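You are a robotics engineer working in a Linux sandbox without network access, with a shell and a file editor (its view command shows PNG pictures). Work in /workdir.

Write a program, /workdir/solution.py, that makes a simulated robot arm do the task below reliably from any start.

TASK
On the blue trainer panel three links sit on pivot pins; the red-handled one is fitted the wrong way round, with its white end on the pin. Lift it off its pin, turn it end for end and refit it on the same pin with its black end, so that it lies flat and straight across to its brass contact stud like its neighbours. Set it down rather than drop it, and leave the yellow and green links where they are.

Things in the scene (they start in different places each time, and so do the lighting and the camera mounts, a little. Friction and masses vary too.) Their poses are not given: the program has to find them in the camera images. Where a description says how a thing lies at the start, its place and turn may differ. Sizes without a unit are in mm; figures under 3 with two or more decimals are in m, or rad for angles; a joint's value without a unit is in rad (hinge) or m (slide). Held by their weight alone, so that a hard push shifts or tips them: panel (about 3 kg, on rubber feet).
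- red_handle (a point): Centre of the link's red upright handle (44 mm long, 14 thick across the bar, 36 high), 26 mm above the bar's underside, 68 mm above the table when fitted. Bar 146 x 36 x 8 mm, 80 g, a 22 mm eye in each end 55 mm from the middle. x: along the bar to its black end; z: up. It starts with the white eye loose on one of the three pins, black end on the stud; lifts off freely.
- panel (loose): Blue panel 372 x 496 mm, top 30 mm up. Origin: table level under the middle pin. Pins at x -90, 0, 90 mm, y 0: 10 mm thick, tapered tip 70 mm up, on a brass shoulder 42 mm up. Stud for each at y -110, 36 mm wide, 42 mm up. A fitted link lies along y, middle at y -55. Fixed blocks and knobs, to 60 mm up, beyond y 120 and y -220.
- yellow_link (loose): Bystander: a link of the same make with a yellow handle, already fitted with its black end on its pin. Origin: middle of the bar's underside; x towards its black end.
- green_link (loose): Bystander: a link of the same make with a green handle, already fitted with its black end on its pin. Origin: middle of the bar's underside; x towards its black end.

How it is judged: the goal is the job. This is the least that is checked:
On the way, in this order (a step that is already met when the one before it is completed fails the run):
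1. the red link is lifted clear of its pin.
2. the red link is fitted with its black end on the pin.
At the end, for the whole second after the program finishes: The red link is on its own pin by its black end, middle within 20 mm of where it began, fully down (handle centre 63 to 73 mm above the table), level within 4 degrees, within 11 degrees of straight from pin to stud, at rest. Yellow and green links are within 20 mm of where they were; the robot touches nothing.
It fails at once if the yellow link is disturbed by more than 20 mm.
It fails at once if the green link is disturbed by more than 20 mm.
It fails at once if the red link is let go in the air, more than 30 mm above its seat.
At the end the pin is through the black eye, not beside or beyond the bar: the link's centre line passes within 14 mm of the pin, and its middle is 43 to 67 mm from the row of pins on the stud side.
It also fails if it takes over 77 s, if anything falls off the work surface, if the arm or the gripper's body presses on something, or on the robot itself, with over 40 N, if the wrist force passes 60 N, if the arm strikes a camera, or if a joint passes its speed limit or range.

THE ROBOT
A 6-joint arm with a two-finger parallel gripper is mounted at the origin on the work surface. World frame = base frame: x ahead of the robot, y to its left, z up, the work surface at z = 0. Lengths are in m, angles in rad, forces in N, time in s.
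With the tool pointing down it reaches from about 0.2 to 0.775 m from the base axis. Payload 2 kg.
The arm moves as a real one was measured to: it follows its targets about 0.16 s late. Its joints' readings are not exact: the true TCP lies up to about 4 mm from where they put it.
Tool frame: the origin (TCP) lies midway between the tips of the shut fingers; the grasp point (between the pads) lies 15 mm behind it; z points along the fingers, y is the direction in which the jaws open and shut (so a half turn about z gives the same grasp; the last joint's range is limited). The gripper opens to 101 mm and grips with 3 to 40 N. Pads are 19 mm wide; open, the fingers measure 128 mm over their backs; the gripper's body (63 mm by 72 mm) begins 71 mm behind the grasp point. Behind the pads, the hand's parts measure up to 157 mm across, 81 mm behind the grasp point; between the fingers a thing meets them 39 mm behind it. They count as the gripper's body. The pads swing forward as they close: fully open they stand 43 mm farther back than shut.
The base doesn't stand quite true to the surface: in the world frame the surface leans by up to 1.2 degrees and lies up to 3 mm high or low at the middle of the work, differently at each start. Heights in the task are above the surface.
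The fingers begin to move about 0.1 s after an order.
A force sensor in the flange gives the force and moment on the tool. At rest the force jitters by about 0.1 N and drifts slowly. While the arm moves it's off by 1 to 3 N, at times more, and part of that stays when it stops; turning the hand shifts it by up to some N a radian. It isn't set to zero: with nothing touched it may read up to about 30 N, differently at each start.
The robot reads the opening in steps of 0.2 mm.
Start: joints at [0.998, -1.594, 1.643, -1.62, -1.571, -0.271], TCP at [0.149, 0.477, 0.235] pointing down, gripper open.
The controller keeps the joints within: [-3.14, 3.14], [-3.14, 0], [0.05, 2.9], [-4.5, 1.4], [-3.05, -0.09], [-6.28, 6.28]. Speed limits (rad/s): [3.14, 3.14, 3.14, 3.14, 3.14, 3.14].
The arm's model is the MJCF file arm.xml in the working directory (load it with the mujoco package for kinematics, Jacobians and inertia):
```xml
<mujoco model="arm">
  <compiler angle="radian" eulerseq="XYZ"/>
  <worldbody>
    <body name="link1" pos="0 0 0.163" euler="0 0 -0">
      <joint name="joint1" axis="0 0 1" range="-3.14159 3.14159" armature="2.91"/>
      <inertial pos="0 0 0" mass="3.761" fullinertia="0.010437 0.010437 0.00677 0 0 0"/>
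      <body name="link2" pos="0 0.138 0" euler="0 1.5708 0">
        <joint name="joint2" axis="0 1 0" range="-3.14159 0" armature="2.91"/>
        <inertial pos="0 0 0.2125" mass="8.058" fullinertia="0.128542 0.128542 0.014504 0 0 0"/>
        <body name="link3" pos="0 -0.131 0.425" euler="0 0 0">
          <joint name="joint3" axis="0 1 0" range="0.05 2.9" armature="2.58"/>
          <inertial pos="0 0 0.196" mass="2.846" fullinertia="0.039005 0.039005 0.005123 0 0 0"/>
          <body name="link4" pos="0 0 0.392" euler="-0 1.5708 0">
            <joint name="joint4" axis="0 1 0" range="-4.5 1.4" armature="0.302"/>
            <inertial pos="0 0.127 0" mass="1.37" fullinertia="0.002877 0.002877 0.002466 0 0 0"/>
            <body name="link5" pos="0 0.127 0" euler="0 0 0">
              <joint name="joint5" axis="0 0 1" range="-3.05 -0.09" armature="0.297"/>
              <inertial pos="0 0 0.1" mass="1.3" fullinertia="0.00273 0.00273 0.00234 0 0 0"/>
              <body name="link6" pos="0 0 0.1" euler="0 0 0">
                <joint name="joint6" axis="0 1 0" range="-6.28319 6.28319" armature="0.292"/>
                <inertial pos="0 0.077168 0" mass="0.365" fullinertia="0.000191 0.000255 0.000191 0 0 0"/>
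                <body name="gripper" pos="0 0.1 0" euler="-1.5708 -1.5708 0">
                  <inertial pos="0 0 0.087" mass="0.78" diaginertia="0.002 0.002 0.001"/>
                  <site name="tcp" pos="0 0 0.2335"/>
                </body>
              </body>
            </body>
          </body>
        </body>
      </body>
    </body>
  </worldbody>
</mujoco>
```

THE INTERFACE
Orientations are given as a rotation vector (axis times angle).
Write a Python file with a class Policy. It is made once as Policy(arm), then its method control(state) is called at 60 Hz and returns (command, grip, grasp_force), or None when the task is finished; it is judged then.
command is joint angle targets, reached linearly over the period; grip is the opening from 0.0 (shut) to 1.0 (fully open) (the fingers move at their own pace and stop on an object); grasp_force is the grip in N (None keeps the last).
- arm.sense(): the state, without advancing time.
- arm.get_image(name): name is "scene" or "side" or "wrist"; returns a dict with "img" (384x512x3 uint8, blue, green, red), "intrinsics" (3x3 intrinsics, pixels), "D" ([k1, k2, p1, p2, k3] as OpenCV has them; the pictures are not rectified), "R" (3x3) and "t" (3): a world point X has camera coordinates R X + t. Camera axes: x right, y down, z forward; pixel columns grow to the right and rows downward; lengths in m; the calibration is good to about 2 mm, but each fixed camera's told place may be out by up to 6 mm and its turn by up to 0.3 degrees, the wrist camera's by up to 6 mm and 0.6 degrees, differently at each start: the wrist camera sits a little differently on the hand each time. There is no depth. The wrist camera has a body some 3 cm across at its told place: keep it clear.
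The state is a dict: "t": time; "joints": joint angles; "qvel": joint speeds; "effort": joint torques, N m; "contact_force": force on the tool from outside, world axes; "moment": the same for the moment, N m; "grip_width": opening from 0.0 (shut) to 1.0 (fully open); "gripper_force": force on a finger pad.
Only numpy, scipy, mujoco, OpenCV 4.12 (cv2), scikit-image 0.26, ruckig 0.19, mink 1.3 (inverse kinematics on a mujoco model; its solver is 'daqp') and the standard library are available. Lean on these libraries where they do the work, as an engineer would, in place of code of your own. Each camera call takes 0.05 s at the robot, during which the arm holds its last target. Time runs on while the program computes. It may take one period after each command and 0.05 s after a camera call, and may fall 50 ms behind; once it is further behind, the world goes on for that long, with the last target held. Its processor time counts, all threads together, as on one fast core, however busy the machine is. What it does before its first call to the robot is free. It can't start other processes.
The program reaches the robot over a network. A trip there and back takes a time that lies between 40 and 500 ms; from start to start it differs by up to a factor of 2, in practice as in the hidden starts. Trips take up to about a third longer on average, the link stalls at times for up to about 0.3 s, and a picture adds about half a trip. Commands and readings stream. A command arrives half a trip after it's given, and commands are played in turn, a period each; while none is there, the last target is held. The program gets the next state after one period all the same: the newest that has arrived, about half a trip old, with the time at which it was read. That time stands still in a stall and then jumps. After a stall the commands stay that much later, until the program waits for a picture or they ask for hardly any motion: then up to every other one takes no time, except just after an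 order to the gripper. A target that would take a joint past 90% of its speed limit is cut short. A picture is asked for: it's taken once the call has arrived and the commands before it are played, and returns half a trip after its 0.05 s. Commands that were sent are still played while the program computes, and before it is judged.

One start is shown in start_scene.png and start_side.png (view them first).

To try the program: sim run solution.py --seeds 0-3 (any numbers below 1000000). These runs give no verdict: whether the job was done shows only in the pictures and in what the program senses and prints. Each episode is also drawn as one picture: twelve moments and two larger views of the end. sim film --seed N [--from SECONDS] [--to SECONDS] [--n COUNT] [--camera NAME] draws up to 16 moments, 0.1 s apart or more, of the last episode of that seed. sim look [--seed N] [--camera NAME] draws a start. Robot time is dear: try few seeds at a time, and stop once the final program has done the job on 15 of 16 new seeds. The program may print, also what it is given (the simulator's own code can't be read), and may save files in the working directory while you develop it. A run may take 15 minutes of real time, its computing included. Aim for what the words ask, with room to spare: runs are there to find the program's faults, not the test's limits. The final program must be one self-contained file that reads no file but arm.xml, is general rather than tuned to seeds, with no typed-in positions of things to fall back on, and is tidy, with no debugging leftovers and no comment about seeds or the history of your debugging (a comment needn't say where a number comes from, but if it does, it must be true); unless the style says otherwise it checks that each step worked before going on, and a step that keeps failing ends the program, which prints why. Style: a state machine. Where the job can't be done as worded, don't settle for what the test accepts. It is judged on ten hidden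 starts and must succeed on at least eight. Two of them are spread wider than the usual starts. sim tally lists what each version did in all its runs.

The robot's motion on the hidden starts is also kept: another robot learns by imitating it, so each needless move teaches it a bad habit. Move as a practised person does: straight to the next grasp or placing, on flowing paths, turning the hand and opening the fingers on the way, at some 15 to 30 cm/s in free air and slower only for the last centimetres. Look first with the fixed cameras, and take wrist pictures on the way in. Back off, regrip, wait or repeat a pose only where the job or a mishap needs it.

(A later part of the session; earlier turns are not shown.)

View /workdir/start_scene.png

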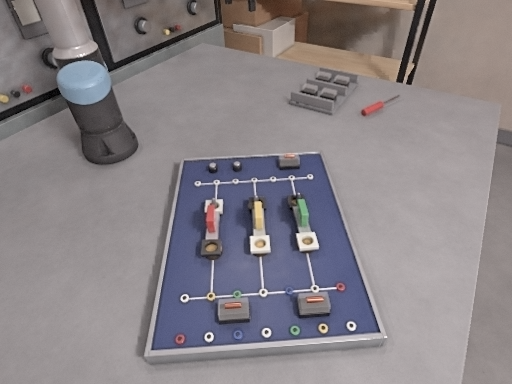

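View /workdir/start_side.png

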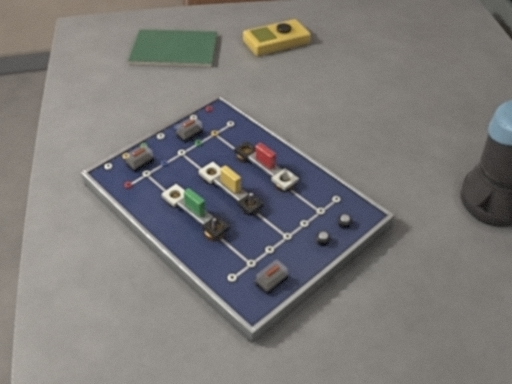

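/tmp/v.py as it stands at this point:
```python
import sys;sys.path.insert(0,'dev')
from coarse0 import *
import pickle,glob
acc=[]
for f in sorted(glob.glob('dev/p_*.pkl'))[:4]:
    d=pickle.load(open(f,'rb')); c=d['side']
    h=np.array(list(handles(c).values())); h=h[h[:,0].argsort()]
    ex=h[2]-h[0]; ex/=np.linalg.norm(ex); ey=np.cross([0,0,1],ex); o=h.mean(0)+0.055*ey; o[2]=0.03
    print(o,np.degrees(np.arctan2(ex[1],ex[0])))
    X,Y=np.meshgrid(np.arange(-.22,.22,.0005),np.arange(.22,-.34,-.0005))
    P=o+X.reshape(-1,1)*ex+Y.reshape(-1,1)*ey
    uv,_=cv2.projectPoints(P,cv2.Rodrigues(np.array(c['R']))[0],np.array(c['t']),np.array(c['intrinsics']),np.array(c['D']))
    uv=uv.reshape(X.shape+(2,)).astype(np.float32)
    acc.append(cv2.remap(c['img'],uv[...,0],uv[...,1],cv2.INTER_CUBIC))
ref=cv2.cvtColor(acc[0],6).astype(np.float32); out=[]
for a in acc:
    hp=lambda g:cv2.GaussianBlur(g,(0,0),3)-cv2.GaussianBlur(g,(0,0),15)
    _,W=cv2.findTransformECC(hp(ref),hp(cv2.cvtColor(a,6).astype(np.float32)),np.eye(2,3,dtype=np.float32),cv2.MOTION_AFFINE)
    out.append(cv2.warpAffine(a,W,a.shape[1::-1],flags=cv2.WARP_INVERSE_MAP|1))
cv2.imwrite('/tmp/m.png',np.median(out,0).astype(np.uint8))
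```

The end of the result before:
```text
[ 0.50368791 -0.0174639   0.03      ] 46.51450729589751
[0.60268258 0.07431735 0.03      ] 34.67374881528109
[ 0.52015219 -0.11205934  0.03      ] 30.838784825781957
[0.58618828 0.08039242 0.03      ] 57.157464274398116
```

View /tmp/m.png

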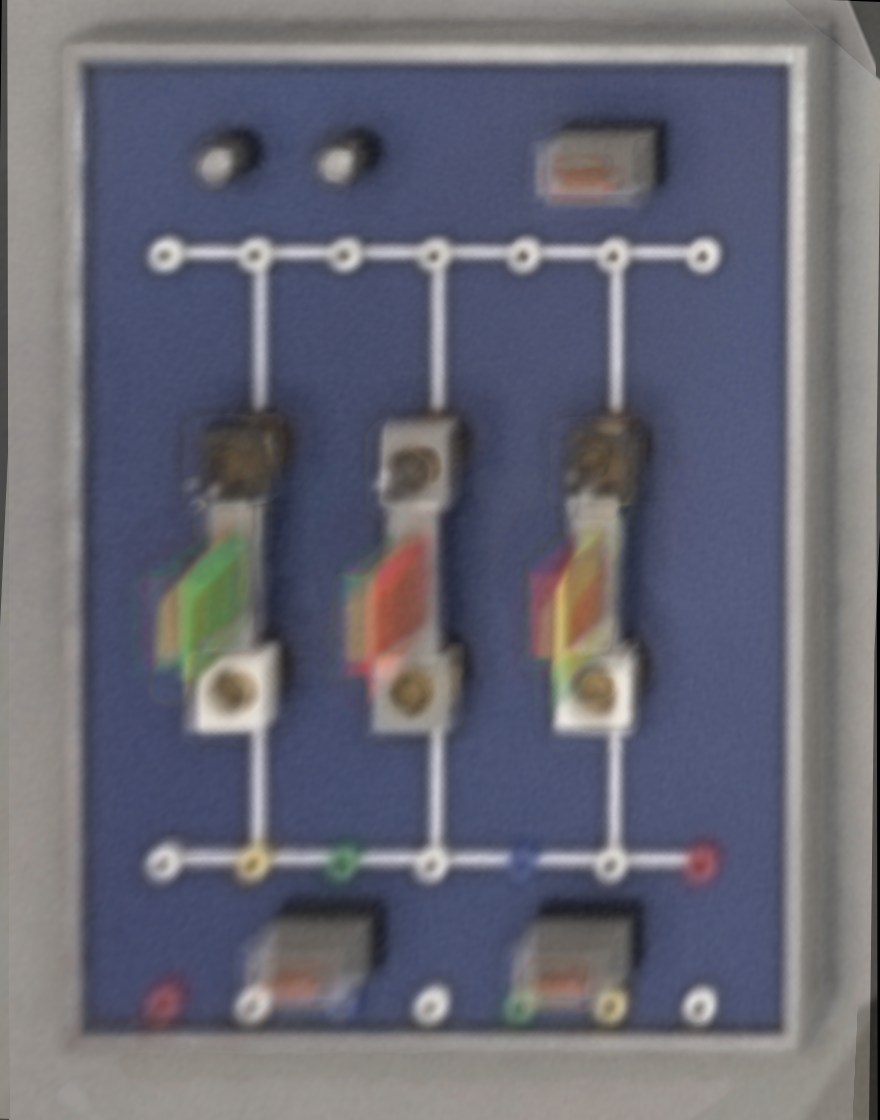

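```bash
cd /workdir; cat > dev/coarse1.py <<'E'
import numpy as np,cv2,time
from scipy.spatial.transform import Rotation
PIN_X=(-.09,0,.09)
def rot_z(a): return Rotation.from_rotvec([0,0,a]).as_matrix()
def project(c,P):
    P=np.asarray(P,float); q=P@c['R'].T+c['t']; n=q[...,:2]/q[...,2:]
    r2=np.minimum((n*n).sum(-1,keepdims=True),1.0); K=c['intrinsics']
    return n*(1+c['D'][0]*r2)*[K[0,0],K[1,1]]+K[:2,2]
def sample(c,img,P):
    uv=project(c,P).astype(np.float32)
    return cv2.remap(img,uv[...,0],uv[...,1],cv2.INTER_LINEAR)
TR=[((-.135,y),(.135,y)) for y in (.095,-.21)]+[((x,a),(x,b)) for x in PIN_X for a,b in ((.025,.095),(-.135,-.21))]
def coarse(cams):
    s=.004; X,Y=np.meshgrid(np.arange(-.1,1.1,s),np.arange(-.7,.7,s)); P=np.dstack([X,Y,0*X+.03])
    ev=0
    for c in cams:
        im=c['img']; g=im.max(2).astype(np.float32)
        bg=cv2.morphologyEx(im,cv2.MORPH_OPEN,np.ones((7,7),np.uint8)).astype(np.float32)
        blue=np.clip((bg[...,0]-bg[...,2])/(bg[...,0]+10)/.15,0,1)
        line=np.clip((g-bg.max(2))/60,0,1)*blue
        ev=ev+sample(c,cv2.GaussianBlur(line,(0,0),1),P)
    ev=cv2.GaussianBlur(ev,(0,0),1)
    best=[];h=56
    for a in np.radians(np.arange(0,180,2.5)):
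        T=np.zeros((2*h+1,2*h+1),np.uint8); R=rot_z(a)[:2,:2]
        for seg in TR:
            p=np.round(((np.array(seg)-[0,-.055])@R.T/s+h)*16).astype(int); cv2.line(T,tuple(p[0]),tuple(p[1]),255,1,cv2.LINE_AA,4)
        r=cv2.matchTemplate(ev,cv2.GaussianBlur(T.astype(np.float32),(0,0),1.5),cv2.TM_CCOEFF)/T.sum()
        _,v,_,l=cv2.minMaxLoc(r); best.append((v,a,P[l[1]+h,l[0]+h]))
    v,a,mid=max(best,key=lambda b:b[0])
    second=max(b[0] for b in best if abs((b[1]-a+np.pi/2)%np.pi-np.pi/2)>.3)
    R=rot_z(a); mid=mid*[1,1,0]
    def patch(c,x,y,z,hx,hy):
        U,V=np.meshgrid(np.linspace(-hx,hx,9)+x,np.linspace(-hy,hy,9)+y)
        return sample(c,c['img'],np.dstack([U,V,0*U+z])@R.T+mid).reshape(-1,3).astype(float)
    red=np.zeros(3);wh=np.zeros(3)
    for c in cams:
        for i,x in enumerate(PIN_X):
            b,g,r=patch(c,x,0,.072,.012,.018).T
            red[i]+=np.percentile((r-np.maximum(g,b))/(r+g+b+30),80)
            e=[np.percentile(patch(c,x,y,.05,.016,.016).min(1),70) for y in (.055,-.055)]
            wh[i]+=(e[0]-e[1])/(e[0]+e[1])
    k=red.argmax(); sgn=np.sign(2*wh[k]-wh.sum())
    return dict(v=v,second=second,red=red,wh=wh,handle=mid+R@[PIN_X[k],0,0],yaw=a if sgn>0 else a-np.pi,k=k if sgn>0 else 2-k,mid=mid)
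if __name__=='__main__':
    import pickle,glob
    for f in sorted(glob.glob('dev/p_*.pkl')):
        d=pickle.load(open(f,'rb')); t=time.process_time()
        r=coarse([d['scene'],d['side']]);print({k:np.round(v,3).tolist() for k,v in r.items()},round(time.process_time()-t,2))
E
python dev/coarse1.py
cat dev/coarse1.py | sed '/^if __name__/,$d' > dev/probe2.py
cat >> dev/probe2.py <<'E'
import mujoco,mink,pickle
class Policy:
    def __init__(s,arm):
        s.arm=arm; s.m=mujoco.MjModel.from_xml_path('arm.xml'); s.cfg=mink.Configuration(s.m)
        s.task=mink.FrameTask('tcp','site',1.,1.); s.g=s.run(); s.log=[]
    def ik(s,p,yaw):
        R=rot_z(yaw)@np.diag([1,-1,-1.]); s.task.set_target(mink.SE3.from_rotation_and_translation(mink.SO3.from_matrix(R),p))
        for _ in range(2): s.cfg.integrate_inplace(mink.solve_ik(s.cfg,[s.task],1.,'daqp',1e-9),1.)
        return s.cfg.q.copy()
    def move(s,x,T,grip):
        a=s.x; n=int(T*60)
        for i in range(1,n+1):
            u=i/n; s.x=a+(x-a)*u**3*(10-15*u+6*u*u); yield s.ik(s.x[:3],s.x[3]),grip,20.
    def pic(s,name):
        c=s.arm.get_image('wrist'); c['st']=s.arm.sense(); c['qcmd']=s.cfg.q.copy(); s.d[name]=c
    def run(s):
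        s.d={n:s.arm.get_image(n) for n in ('scene','side','wrist')}; s.d['state']=s.st
        r=coarse([s.d['scene'],s.d['side']]); print(r); s.d['coarse']=r
        s.cfg.update(s.st['joints']); T=s.cfg.get_transform_frame_to_world('tcp','site').as_matrix()
        s.x=np.r_[T[:3,3],np.arctan2(T[1,0],T[0,0])]; yaw=r['yaw']-np.pi/2
        yield from s.move(np.r_[r['handle'][:2],.16,yaw],3,.5); s.pic('h160')
        yield from s.move(np.r_[r['handle'][:2],.115,yaw],.8,.5); s.pic('h115'); s.pic('h115b')
        yield from s.move(np.r_[r['handle'][:2],.115,yaw+np.pi],2.5,.5); s.pic('f115'); s.pic('f115b')
        s.d['log']=s.log
        pickle.dump(s.d,open('/workdir/dev/q_%d.pkl'%int(time.time()*1000),'wb'))
    def control(s,st):
        s.st=st; s.log.append(st); return next(s.g,None)
E
```

```text
{'v': 0.513, 'second': 0.233, 'red': [-0.221, 0.12, 0.558], 'wh': [-1.001, -0.948, 0.866], 'handle': [0.605, 0.01, 0.0], 'yaw': 0.829, 'k': 2, 'mid': [0.544, -0.056, 0.0]} 0.52
{'v': 0.328, 'second': 0.146, 'red': [-0.149, 0.448, 0.116], 'wh': [-0.828, 0.642, -0.772], 'handle': [0.628, 0.028, 0.0], 'yaw': 0.611, 'k': 1, 'mid': [0.628, 0.028, 0.0]} 0.49
{'v': 0.354, 'second': 0.154, 'red': [0.082, 0.424, -0.111], 'wh': [-0.851, 0.805, -0.502], 'handle': [0.544, -0.16, 0.0], 'yaw': 0.567, 'k': 1, 'mid': [0.544, -0.16, 0.0]} 0.5
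{'v': 0.452, 'second': 0.2, 'red': [0.565, -0.208, 0.067], 'wh': [0.704, -0.952, -0.927], 'handle': [0.58, -0.026, 0.0], 'yaw': 0.96, 'k': 0, 'mid': [0.632, 0.048, 0.0]} 0.49
{'v': 0.4, 'second': 0.188, 'red': [0.46, -0.103, 0.109], 'wh': [0.805, -0.794, -0.876], 'handle': [0.546, 0.004, 0.0], 'yaw': 0.611, 'k': 0, 'mid': [0.62, 0.056, 0.0]} 0.47
{'v': 0.402, 'second': 0.182, 'red': [-0.109, 0.508, 0.106], 'wh': [-0.874, 0.753, -0.918], 'handle': [0.544, 0.004, 0.0], 'yaw': 0.742, 'k': 1, 'mid': [0.544, 0.004, 0.0]} 0.36
{'v': 0.297, 'second': 0.135, 'red': [0.11, 0.401, -0.153], 'wh': [-0.716, 0.476, -0.643], 'handle': [0.544, -0.024, 0.0], 'yaw': 0.698, 'k': 1, 'mid': [0.544, -0.024, 0.0]} 0.37
{'v': 0.432, 'second': 0.227, 'red': [-0.164, 0.083, 0.519], 'wh': [-0.807, -0.99, 0.72], 'handle': [0.631, 0.239, 0.0], 'yaw': 0.654, 'k': 2, 'mid': [0.56, 0.184, 0.0]} 0.47
```

```bash
cd /workdir; sim run dev/probe2.py --seeds 0,1,5,7 2>&1 | cut -c1-200 | grep -v "^    "; cat > /tmp/v.py <<'E'
import pickle,glob,cv2,numpy as np
rows=[]
for f in sorted(glob.glob('dev/q_*.pkl')):
    d=pickle.load(open(f,'rb'))
    rows.append(np.hstack([d[k]['img'] for k in ('h160','h115','f115')]))
    for k in ('h115','h115b','f115','f115b'):
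        c=d[k];print(k,c['st']['t'],(-c['R'].T@c['t']).round(4),(c['st']['joints']-c['qcmd']).round(4),c['st']['contact_force'].round(1),c['st']['grip_width'])
cv2.imwrite('/tmp/m.png',np.vstack(rows))
E
python /tmp/v.py
```

View /tmp/m.png

```text
seed 0: ran (11.97 s, 0.05 s of it while the program computed)
  peaks (forces smoothed over 0.04 s; joint_speed as a share of its limit): {'wrist_N': 0.55, 'joint_speed': 0.74}
  printed:
seed 1: ran (13.23 s, 0.06 s of it while the program computed)
  peaks (forces smoothed over 0.04 s; joint_speed as a share of its limit): {'wrist_N': 0.49, 'joint_speed': 0.74}
  printed:
seed 5: ran (13.07 s, 0.07 s of it while the program computed)
  peaks (forces smoothed over 0.04 s; joint_speed as a share of its limit): {'wrist_N': 0.47, 'joint_speed': 0.74}
  printed:
seed 7: ran (10.82 s)
  peaks (forces smoothed over 0.04 s; joint_speed as a share of its limit): {'wrist_N': 0.4, 'joint_speed': 0.74}
  printed:
seed 0 drawn, picture: /workdir/pics/film_12_0.png
seed 1 drawn, picture: /workdir/pics/film_12_1.png
seed 5 drawn, picture: /workdir/pics/film_12_5.png
seed 7 drawn, picture: /workdir/pics/film_12_7.png
4 run
h115 5.6917 [0.6799 0.1751 0.2926] [ 0.     -0.0002 -0.0008  0.0012  0.      0.    ] [-1.3 -9.2  0.8] 0.4998809523809524
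h115b 6.0917 [0.6799 0.1751 0.2893] [ 0.  0. -0.  0.  0. -0.] [-1.5 -9.   0.6] 0.4998809523809524
f115 9.0 [0.5838 0.3031 0.2893] [-0.      0.      0.     -0.     -0.      0.0019] [-0.8 -2.9  0.5] 0.4998809523809524
f115b 9.4 [0.5829 0.3025 0.2893] [ 0. -0.  0. -0. -0.  0.] [-0.9 -3.   0.6] 0.4998809523809524
h115 6.3833 [ 0.5868 -0.2277  0.2926] [-0.     -0.0002 -0.0005  0.0008  0.      0.    ] [ 6.5 -9.7 -8.4] 0.4998809523809524
h115b 6.925 [ 0.5868 -0.2277  0.2893] [ 0.  0.  0.  0.  0. -0.] [ 6.5 -9.4 -8.5] 0.4998809523809524
f115 9.9667 [ 0.5022 -0.0917  0.2893] [ 0.    -0.     0.     0.    -0.     0.001] [-4.6  2.9 -8.2] 0.4998809523809524
f115b 10.5083 [ 0.5012 -0.0923  0.2893] [-0.  0.  0. -0.  0.  0.] [-4.2  3.2 -7.7] 0.4998809523809524
h115 7.05 [ 0.5952 -0.0855  0.2926] [-0.     -0.0001 -0.0003  0.0005  0.     -0.    ] [  5.3 -10.2  -1.3] 0.4998809523809524
h115b 7.725 [ 0.5952 -0.0855  0.2893] [-0.  0.  0. -0.  0. -0.] [  5.2 -10.1  -1.5] 0.4998809523809524
f115 10.9083 [0.4936 0.0382 0.2893] [ 0.     -0.      0.     -0.     -0.      0.0006] [-1.2 -8.4 -1. ] 0.4998809523809524
f115b 11.5667 [0.4928 0.0375 0.2893] [-0. -0.  0. -0.  0. -0.] [-0.7 -8.4 -0.8] 0.4998809523809524
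h115 7.125 [ 0.6458 -0.0719  0.2926] [ 0.     -0.0001 -0.0003  0.0004  0.     -0.    ] [-7.7 -2.  -1.5] 0.4998809523809524
h115b 7.825 [ 0.6458 -0.0719  0.2893] [ 0. -0.  0. -0.  0. -0.] [-7.6 -1.9 -1.7] 0.4998809523809524
f115 11.0333 [0.5156 0.0213 0.2893] [ 0.     -0.     -0.     -0.     -0.      0.0006] [ 3.1  1.8 -1.8] 0.4998809523809524
f115b 11.7167 [0.515  0.0204 0.2893] [ 0.  0.  0.  0. -0. -0.] [ 3.1  1.5 -2. ] 0.4998809523809524
```

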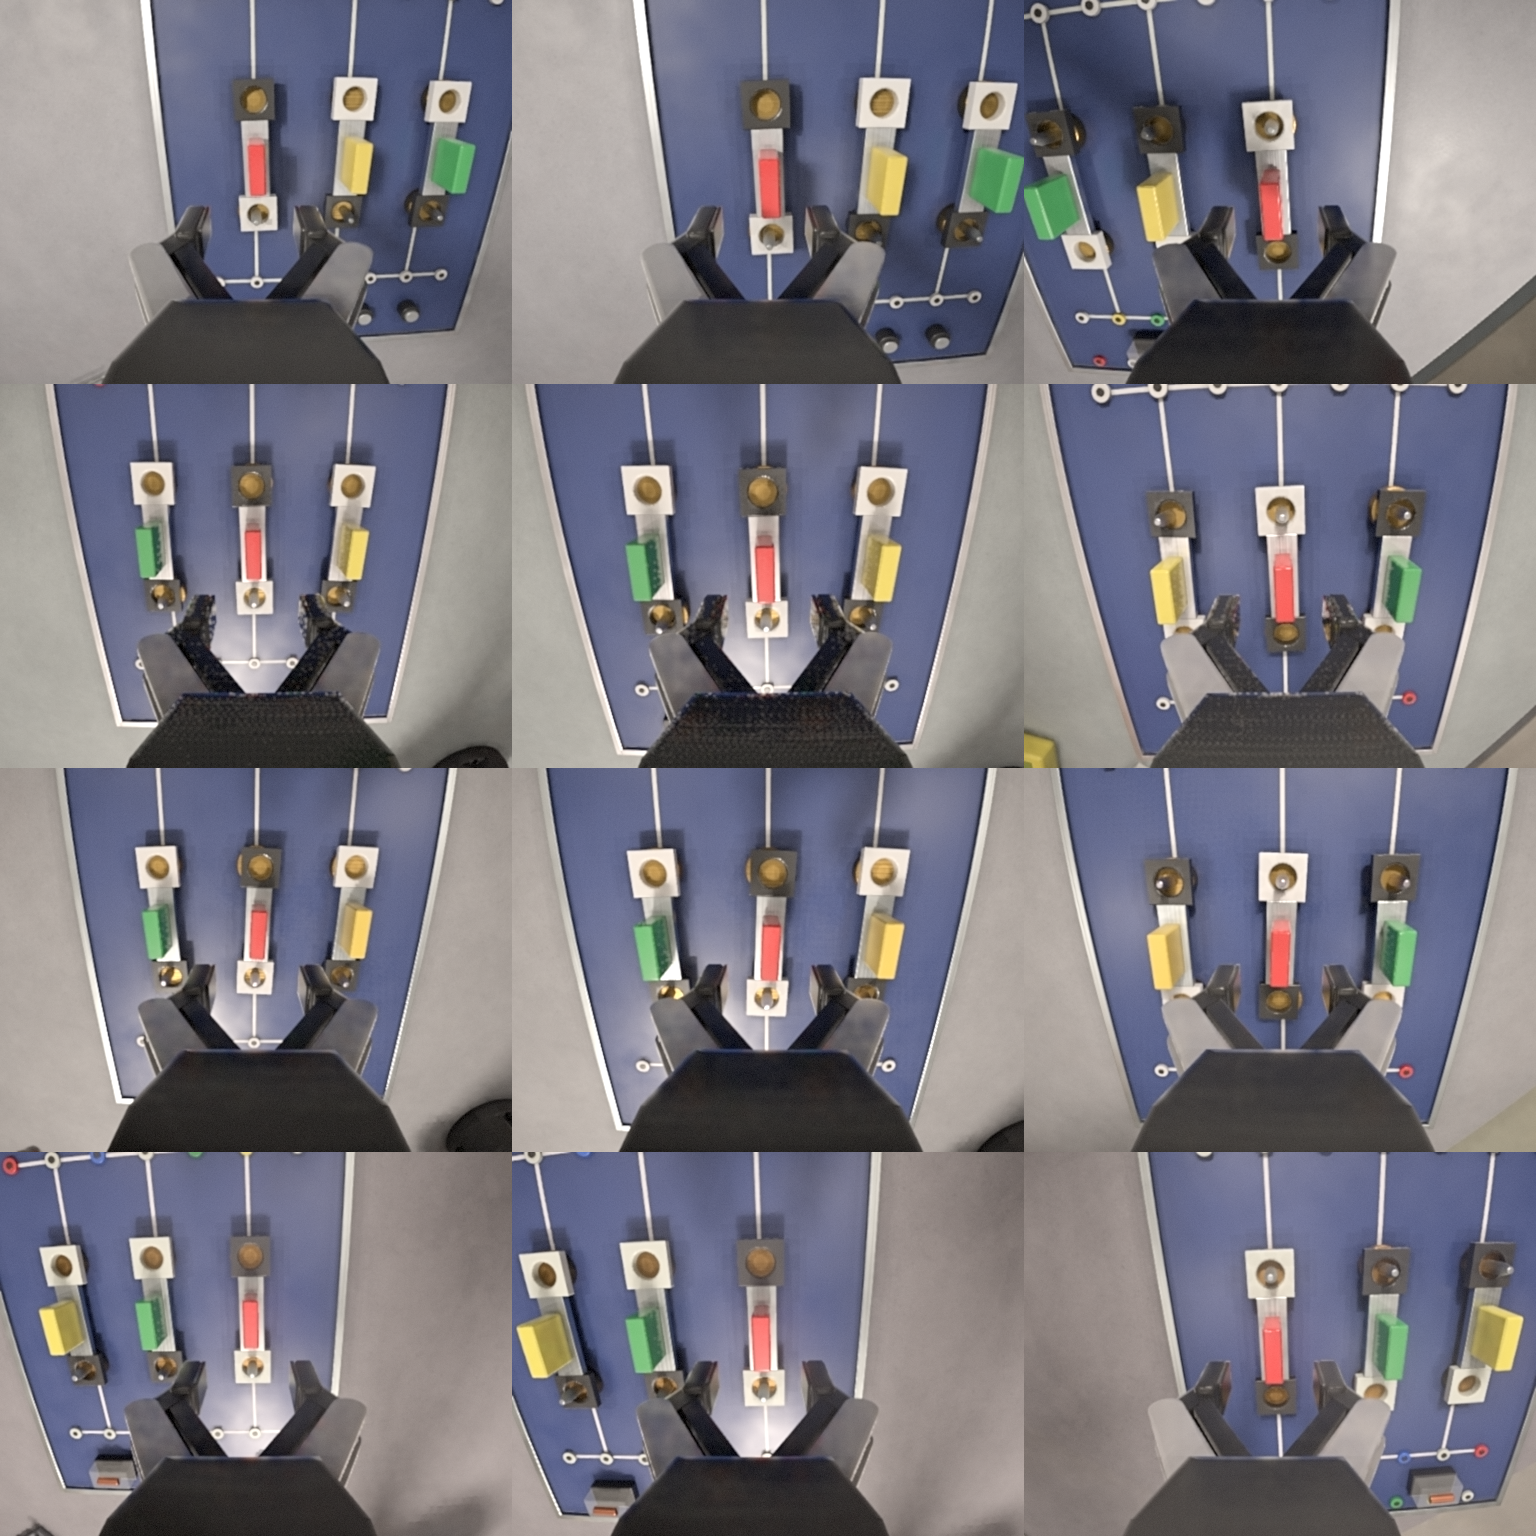

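```bash
cd /workdir; cat > dev/vision.py <<'E'
"""Turn the red link of the trainer panel end for end on its pin.

The fixed cameras find the panel by its printed traces and tell which link is red. The wrist
camera, its mount corrected from where it sees the fingertips, measures the link before the grasp,
the black eye against the pin before setting down, and the result. Lengths in m, angles in rad.
"""
from collections import Counter, namedtuple

import cv2
import mink
import mujoco
import numpy as np
import ruckig
from scipy.ndimage import gaussian_filter1d
from scipy.optimize import least_squares
from scipy.spatial.transform import Rotation

cv2.setNumThreads(1)

# Panel frame: origin at table level under the middle pin, studs towards -y.
PIN_X = (-0.090, 0.0, 0.090)
PANEL_TOP, SEAT_Z, PIN_TOP = 0.030, 0.042, 0.070
BUS_Y = (0.095, -0.210)  # the two printed lines across the panel
SOCKET_X = np.linspace(-0.135, 0.135, 7)  # the sockets along them

# Link frame: origin in the middle of the underside, y towards the end at the pin.
EYE_Y, EYE_RADIUS, END_HALF, BAR_THICKNESS = 0.055, 0.011, 0.018, 0.008
HANDLE_HALF_LENGTH, HANDLE_THICKNESS, HANDLE_TOP = 0.022, 0.014, 0.044

# Hand, in the tool frame; the wrist camera is on the +x side.
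FULL_OPENING = 0.101
OPEN_TIP = np.array([0.0095, FULL_OPENING / 2, -0.043])  # inner corner of a fully open fingertip


class StepFailed(Exception):
    """A step did not work; the state machine goes on with `retry`, or else repeats the step."""

    def __init__(self, reason, retry=None):
        super().__init__(reason)
        self.retry = retry


# ------------------------------------------------------------------ geometry

def rot_z(angle):
    c, s = np.cos(angle), np.sin(angle)
    return np.array([[c, -s, 0.0], [s, c, 0.0], [0.0, 0.0, 1.0]])


def frame(pose):
    """4x4 transform of a pose (x, y, z, lean about x, lean about y, yaw)."""
    T = np.eye(4)
    T[:3, :3] = cv2.Rodrigues(np.array([pose[3], pose[4], 0.0]))[0] @ rot_z(pose[5])
    T[:3, 3] = pose[:3]
    return T


def transform(T, points):
    return points @ T[:3, :3].T + T[:3, 3]


def wrap(angle):
    return (angle + np.pi) % (2 * np.pi) - np.pi


class View:
    """A picture and its calibration; `pose` is the camera's frame in the world."""

    def __init__(self, shot):
        self.image = shot["img"]
        self.K, self.D = np.asarray(shot["intrinsics"]), np.asarray(shot["D"])
        self.pose = np.linalg.inv(np.vstack([np.c_[shot["R"], shot["t"]], [0, 0, 0, 1]]))

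    def project(self, points):
        local = (points - self.pose[:3, 3]) @ self.pose[:3, :3]
        x, y = np.moveaxis(np.clip(local[..., :2] / local[..., 2:], -1.0, 1.0), -1, 0)
        k1, k2, p1, p2, k3 = self.D
        r2 = x * x + y * y
        radial = 1 + r2 * (k1 + r2 * (k2 + r2 * k3))
        u = x * radial + 2 * p1 * x * y + p2 * (r2 + 2 * x * x)
        v = y * radial + 2 * p2 * x * y + p1 * (r2 + 2 * y * y)
        return np.stack([u, v], axis=-1) * np.diag(self.K)[:2] + self.K[:2, 2]

    def sample(self, pixels, image=None):
        """Values of the picture, or of an image derived from it, on a 2-D grid of pixels."""
        image = self.image if image is None else image
        return cv2.remap(image.astype(np.float32), pixels.astype(np.float32), None, cv2.INTER_LINEAR)

    def patch(self, T, centre, half_x, half_y):
        """Colours on a level rectangle given in the frame T."""
        x, y = np.meshgrid(np.linspace(-half_x, half_x, 9), np.linspace(-half_y, half_y, 9))
        points = np.dstack([x, y, np.zeros_like(x)]) + centre
        return self.sample(self.project(transform(T, points))).reshape(-1, 3)


# ------------------------------------------------------------------ fixed cameras

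def trace_segments():
    """The printed lines, less the stretches that links or sockets may cover."""
    across = [((x + 0.012, y), (x + 0.033, y)) for y in BUS_Y for x in SOCKET_X[:-1]]
    along = [((x, a), (x, b)) for x in PIN_X
             for a, b in ((0.035, BUS_Y[0] - 0.014), (-0.140, BUS_Y[1] + 0.014))]
    return np.array(across + along)


def redness(view, link):
    blue, green, red = view.patch(link, [0, 0, 0.030], 0.012, 0.018).T
    return np.percentile((red - np.maximum(green, blue)) / (red + green + blue + 30), 80)


def pin_end_whiteness(view, link):
    """Up to +1 if the link's end at the pin is the white one, down to -1 if it is the black one."""
    pin_end, stud_end = (np.percentile(view.patch(link, [0, y, BAR_THICKNESS], 0.016, 0.016).min(axis=1), 70)
                         for y in (EYE_Y, -EYE_Y))
    return (pin_end - stud_end) / (pin_end + stud_end + 1)


def fitted_link(pin):
    """Pose in the panel frame of a link that lies true on the given pin."""
    return np.array([PIN_X[pin], -EYE_Y, SEAT_Z, 0.0, 0.0, 0.0])


def find_panel(views):
    """Search the arm's reach for the printed traces; returns the panel's pose and the red link's pin."""
    cell, half = 0.004, 54
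    x, y = np.meshgrid(np.arange(-0.1, 1.05, cell), np.arange(-0.8, 0.8, cell))
    grid = np.dstack([x, y, np.full_like(x, PANEL_TOP)])
    evidence = 0.0
    for view in views:
        ground = cv2.morphologyEx(view.image, cv2.MORPH_OPEN, np.ones((7, 7), np.uint8)).astype(np.float32)
        on_blue = np.clip((ground[..., 0] - ground[..., 2]) / (ground[..., 0] + 10) / 0.15, 0, 1)
        line = np.clip((view.image.max(axis=2) - ground.max(axis=2)) / 60, 0, 1) * on_blue
        evidence = evidence + view.sample(view.project(grid), cv2.GaussianBlur(line, (0, 0), 1))
    evidence = cv2.GaussianBlur(evidence, (0, 0), 1)

    matches = []
    for yaw in np.radians(np.arange(0, 180, 2.5)):
        template = np.zeros((2 * half + 1, 2 * half + 1), np.uint8)
        lines = (trace_segments() + [0, EYE_Y]) @ rot_z(yaw)[:2, :2].T / cell + half
        cv2.polylines(template, np.round(lines * 16).astype(np.int32), False, 255, 1, cv2.LINE_AA, 4)
        template = cv2.GaussianBlur(template.astype(np.float32), (0, 0), 1.5)
        _, score, _, (col, row) = cv2.minMaxLoc(cv2.matchTemplate(evidence, template, cv2.TM_CCOEFF))
        matches.append((score / template.sum(), yaw, grid[row + half, col + half] * [1, 1, 0]))
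    score, yaw, middle = max(matches, key=lambda match: match[0])
    if score < 1.2 * np.median([match[0] for match in matches]) + 0.02:
        raise StepFailed("the fixed cameras do not show the panel")

    # The traces look alike after a half turn, the links do not: only the red one is white at its pin.
    options = []
    for turn in (yaw, yaw - np.pi):
        panel = np.r_[middle + rot_z(turn) @ [0, EYE_Y, 0], 0, 0, turn]
        links = [frame(panel) @ frame(fitted_link(pin)) for pin in range(3)]
        red = np.mean([[redness(view, link) for link in links] for view in views], axis=0)
        white = np.mean([[pin_end_whiteness(view, link) for link in links] for view in views], axis=0)
        pin = int(red.argmax())
        options.append((2 * white[pin] - white.sum(), red[pin], panel, pin))
    agreement, red, panel, pin = max(options, key=lambda option: option[0])
    if red < 0.08 or agreement < 0.3:
        raise StepFailed("the fixed cameras do not show a reversed red link")
    return panel, pin


# ------------------------------------------------------------------ wrist camera

# Points on a model's edges; `outward` is square to the edge, and for a link points out of the material.
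Edges = namedtuple("Edges", "points outward")
STEP = 0.5  # pixels between the samples of a profile across an edge


def straight_edges(segments, z, spacing=0.004):
    """Points along level segments, whose outward side is on their right."""
    points, outward = [], []
    for a, b in np.asarray(segments):
        length = np.linalg.norm(b - a)
        for point in np.linspace(a, b, int(length / spacing) + 1):
            points.append([*point, z])
            outward.append([(b - a)[1] / length, (a - b)[0] / length, 0.0])
    return Edges(np.array(points), np.array(outward))


def link_edges():
    """The upper edges of a link's two ends, of its eyes and of its handle."""
    def rectangle(y, half_x, half_y, z):
        corners = np.array([[-1, -1], [1, -1], [1, 1], [-1, 1]]) * [half_x, half_y] + [0, y]
        sides = zip(corners, np.roll(corners, -1, axis=0))
        return straight_edges([(a + 0.12 * (b - a), b + 0.12 * (a - b)) for a, b in sides], z)

    angles = np.linspace(0, 2 * np.pi, 20, endpoint=False)
    radial = np.c_[np.cos(angles), np.sin(angles), np.zeros_like(angles)]
    parts = [rectangle(0.0, HANDLE_THICKNESS / 2, HANDLE_HALF_LENGTH, HANDLE_TOP)]
    for y in (EYE_Y, -EYE_Y):
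        parts.append(rectangle(y, END_HALF, END_HALF, BAR_THICKNESS))
        parts.append(Edges(EYE_RADIUS * radial + [0, y, BAR_THICKNESS], -radial))
    return Edges(*map(np.vstack, zip(*parts)))


TRACE_EDGES = straight_edges(trace_segments(), PANEL_TOP)
LINK_EDGES = link_edges()


class Profiles:
    """The picture's colours along short lines across predicted edges, given in the world frame."""

    def __init__(self, view, edges, reach):
        self.pixels = view.project(edges.points)
        along = view.project(edges.points + 0.001 * np.cross(edges.outward, [0, 0, 1])) - self.pixels
        self.normals = np.c_[along[:, 1], -along[:, 0]] / np.linalg.norm(along, axis=1, keepdims=True)
        self.offsets = np.arange(-reach, reach + STEP, STEP)
        self.colours = view.sample(self.pixels[:, None] + self.offsets[:, None] * self.normals[:, None])

    def contrast(self):
        """Strength of a step in colour."""
        return np.linalg.norm(gaussian_filter1d(self.colours, 1.2, axis=1, order=1), axis=2) / STEP

    def line(self):
        """Strength of a light line on blue."""
        red = gaussian_filter1d(self.colours[..., 2], 2.5, axis=1)
        blue = self.colours[..., 0] > self.colours[..., 2] + 6
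        side = int(5 / STEP)
        strength = red - np.maximum(np.roll(red, side, axis=1), np.roll(red, -side, axis=1))
        strength *= np.roll(blue, side, axis=1) & np.roll(blue, -side, axis=1)
        strength[:, :side] = strength[:, -side:] = 0
        return strength

    def strongest(self, strength, least):
        """Pixel of each profile's peak, and whether it is a true peak of at least the given strength."""
        peak = np.clip(strength.argmax(axis=1), 1, len(self.offsets) - 2)
        before, top, after = (strength[np.arange(len(peak)), peak + i] for i in (-1, 0, 1))
        found = (top > least) & (top >= before) & (top >= after)
        shift = np.clip(0.5 * (after - before) / np.maximum(2 * top - before - after, 1e-6), -1, 1)
        return self.pixels + (self.offsets[peak] + shift * STEP)[:, None] * self.normals, found

    def best_shift(self, strength, shifts):
        """Index of the candidate (a row of offsets, one for each profile) that collects most strength."""
        columns = np.clip(np.round((shifts - self.offsets[0]) / STEP).astype(int), 0, len(self.offsets) - 1)
        return strength[np.arange(len(strength)), columns].sum(axis=1).argmax()


def calibrate_mount(view, tool):
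    """Correction to the wrist camera's told pose, from where it sees the two open fingertips."""
    tips, seen = [], []
    shifts = np.mgrid[-20:20:STEP, -20:20:STEP].reshape(2, -1).T
    x, y, z = OPEN_TIP
    for side in (1, -1):
        outline = [((x, side * (y + 0.003)), (x, side * (y + 0.009))), ((x - 0.002, side * y), (0.002 - x, side * y))]
        edges = straight_edges(np.array(outline)[:, ::-side], z, spacing=0.001)
        profiles = Profiles(view, Edges(transform(tool, edges.points), edges.outward @ tool[:3, :3].T), 22)
        grey = np.log(profiles.colours.mean(axis=2) + 30)
        dark_to_light = gaussian_filter1d(grey, 1.5, axis=1, order=1)
        shift = shifts[profiles.best_shift(dark_to_light, shifts @ profiles.normals.T)]
        tips.append(transform(tool, OPEN_TIP * [1, side, 1]))
        seen.append(view.project(tips[-1]) + shift)

    told = view.pose
    spread = np.array([0.003, 0.003, 0.003, 0.005, 0.005, 0.005])

    def misfit(mount):
        view.pose = told @ frame(mount * spread)
        return np.r_[(view.project(np.array(tips)) - seen).ravel() / 0.5, mount]

    fit = least_squares(misfit, np.zeros(6))
    if np.abs(fit.fun).max() > 3.5:
        raise StepFailed("the wrist camera does not show the fingertips where they can be")
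    return frame(fit.x * spread)


class PanelFit:
    """Fits the panel's pose in the world and the links' poses on it to the edges in a wrist picture.

    `poses` has a row for the panel and one for each link, `spread` says how far each may be out.
    """

    def __init__(self, view, tool, opening, poses, spread):
        self.view, self.tool, self.opening = view, tool, opening
        self.expected, self.spread = poses, spread
        self.poses = poses.copy()
        for reach in (22, 9):
            self._adjust({0: self._match(0, reach)})
        for body in (1, 2, 3):
            self._search(body)
        for reach in (3, 2):
            matches = {body: self._match(body, reach + 5 * (body == 0)) for body in range(4)}
            self._adjust(matches)
        # For each body, the number of its edge points in view and of those the picture bears out.
        self.in_view = [len(self._visible(body)[0]) for body in range(4)]
        self.confirmed = [int((np.abs(self._misfit(self.poses, body, *matches[body])) < 1).sum()) for body in range(4)]

    @staticmethod
    def placed(poses, body):
        return frame(poses[0]) @ frame(poses[body]) if body else frame(poses[0])

    def _visible(self, body):
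        """A body's model points that the camera can see, and their edges in the world frame."""
        model = LINK_EDGES if body else TRACE_EDGES
        T = self.placed(self.poses, body)
        points, outward = transform(T, model.points), model.outward @ T[:3, :3].T
        camera = self.view.pose[:3, 3]
        pixels = self.view.project(points)
        keep = ((pixels > 6) & (pixels < np.array(self.view.image.shape[1::-1]) - 7)).all(axis=1)

        # Where the sight lines pass the fingers' plane, they must miss the hand.
        to_tool = np.linalg.inv(self.tool)
        eye, ends = transform(to_tool, camera), transform(to_tool, points)
        share = (eye[0] - OPEN_TIP[0]) / np.maximum(eye[0] - ends[:, 0], 1e-6)
        _, y, z = (eye + share[:, None] * (ends - eye)).T
        beside = np.abs(y) - self.opening / 2
        fingers = (z < 0.003) & (beside > -0.004) & (beside < 0.016 - 0.9 * z)
        keep &= (share > 1) | ~(fingers | ((z < -0.045) & (beside < 0.06)))

        if body:  # an upper edge is sharp only where its side wall faces away or is seen edge-on
            sight = camera - points
            keep &= (sight * outward).sum(axis=1) < 0.1 * np.linalg.norm(sight, axis=1)
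        return model.points[keep], Edges(points[keep], outward[keep])

    def _match(self, body, reach):
        points, edges = self._visible(body)
        if not len(points):
            return points, np.zeros((0, 2)), np.zeros((0, 2))
        profiles = Profiles(self.view, edges, reach)
        pixels, found = profiles.strongest(profiles.contrast() if body else profiles.line(), 8)
        return points[found], pixels[found], profiles.normals[found]

    def _misfit(self, poses, body, points, pixels, normals):
        return ((self.view.project(transform(self.placed(poses, body), points)) - pixels) * normals).sum(axis=1)

    def _search(self, body):
        """Try a link in all the places and turns it may have, and keep the one with the best edges."""
        points, edges = self._visible(body)
        if not len(points):
            return
        profiles = Profiles(self.view, edges, 26)
        axes = [0, 1, 5]
        steps = np.array([0.001, 0.001, 0.015])
        slopes = []
        for axis, step in zip(axes, steps):
            moved = self.poses.copy()
            moved[body, axis] += step
            slopes.append(self._misfit(moved, body, points, profiles.pixels, profiles.normals))
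        ranges = (np.arange(-n, n + 1) for n in (9, 9, 10))
        tries = np.stack(np.meshgrid(*ranges), axis=-1).reshape(-1, 3)
        best = profiles.best_shift(np.sqrt(profiles.contrast()), tries @ np.array(slopes))
        self.poses[body, axes] += tries[best] * steps

    def _adjust(self, matches):
        free = self.spread > 0
        free[[body not in matches for body in range(4)]] = False

        def misfit(values):
            self.poses[free] = self.expected[free] + values * self.spread[free]
            pixels = np.concatenate([self._misfit(self.poses, body, *match) for body, match in matches.items()])
            return np.r_[np.sign(pixels) * np.sqrt(np.log1p((pixels / 0.7) ** 2)), values]  # Cauchy loss

        start = (self.poses - self.expected)[free] / self.spread[free]
        misfit(least_squares(misfit, start, ftol=1e-4, max_nfev=25).x)
E
cat > dev/t1.py <<'E'
import sys;sys.path.insert(0,'dev')
from vision import *
import pickle,glob,time
np.set_printoptions(precision=2,suppress=True,linewidth=200)
m=mujoco.MjModel.from_xml_path('arm.xml');cfg=mink.Configuration(m)
def fk(q):
    cfg.update(q);return cfg.get_transform_frame_to_world('tcp','site').as_matrix()
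U=np.array([1e3]*3+[57.3]*3)
def draw(f,s=2):
    im=cv2.resize(f.view.image,None,fx=s,fy=s,interpolation=cv2.INTER_CUBIC)
    for b in range(4):
        for p in f.view.project(f._visible(b)[1].points): cv2.circle(im,tuple(np.round(((p+.5)*s-.5)*16).astype(int)),16,(0,255,0) if b else (0,0,255),-1,cv2.LINE_AA,4)
    for p in f.view.project(transform(frame(f.poses[0]),np.array([[x,0,.07] for x in PIN_X]))): cv2.circle(im,tuple(np.round(((p+.5)*s-.5)*16).astype(int)),16,(255,0,255),-1,cv2.LINE_AA,4)
    return im
if __name__=='__main__':
  for f in sorted(glob.glob('dev/p_*.pkl')):
    d=pickle.load(open(f,'rb'));t=time.process_time()
    p,pin=find_panel([View(d['scene']),View(d['side'])]);M=calibrate_mount(View(d['wrist']),fk(d['state']['joints']))
    print(p*U,pin,M[:3,3]*1e3,np.degrees(Rotation.from_matrix(M[:3,:3]).as_rotvec()),time.process_time()-t)
  rows=[]
  for f in sorted(glob.glob('dev/q_*.pkl')):
    d=pickle.load(open(f,'rb'))
    p,pin=find_panel([View(d['scene']),View(d['side'])]);v0=View(d['wrist']);T0=fk(d['state']['joints']);cam=np.linalg.inv(T0)@v0.pose
    M=calibrate_mount(v0,T0);print(p*U,pin,M[:3,3]*1e3);ims=[]
    for k in ('h160','h115','h115b','f115','f115b'):
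        v=View(d[k]);tool=v.pose@np.linalg.inv(cam);v.pose=v.pose@M;t=time.process_time()
        F=PanelFit(v,tool,.05,np.array([p]+[fitted_link(i) for i in range(3)]),np.array([[.01,.01,.005,.012,.012,.04]]+[[.004,.003,0,0,0,.08]]*3))
        print(k,F.poses[0]*U,[((F.poses[i+1]-fitted_link(i))*U)[[0,1,5]] for i in range(3)],F.in_view,F.confirmed,round(time.process_time()-t,2))
        if k in('h160','f115b'): ims.append(draw(F)[:680])
    rows.append(np.hstack(ims))
  cv2.imwrite('/tmp/m.png',np.vstack(rows[:2]));cv2.imwrite('/tmp/m2.png',np.vstack(rows[2:]))
E
OMP_NUM_THREADS=1 python dev/t1.py
```

View /tmp/m.png

```text
[503.45 -18.84   0.     0.     0.    47.5 ] 2 [ 0.31 -6.37  3.35] [0.16 0.15 0.84] 0.5255021440000001
[600.45  73.05   0.     0.     0.    35.  ] 1 [-0.46 -6.56  0.13] [ 0.15 -0.04 -0.19] 0.5272826279999998
[ 514.45 -113.61    0.      0.      0.     32.5 ] 1 [-1.01 -7.53  2.67] [ 0.18 -0.16 -0.74] 0.547048872
Traceback (most recent call last):
  File "/workdir/dev/t1.py", line 18, in <module>
    p,pin=find_panel([View(d['scene']),View(d['side'])]);M=calibrate_mount(View(d['wrist']),fk(d['state']['joints']))
                                                           ~~~~~~~~~~~~~~~^^^^^^^^^^^^^^^^^^^^^^^^^^^^^^^^^^^^^^^^^^^
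  File "/workdir/dev/vision.py", line 263, in calibrate_mount
    raise StepFailed("the wrist camera does not show the fingertips where they can be")
vision.StepFailed: the wrist camera does not show the fingertips where they can be
```

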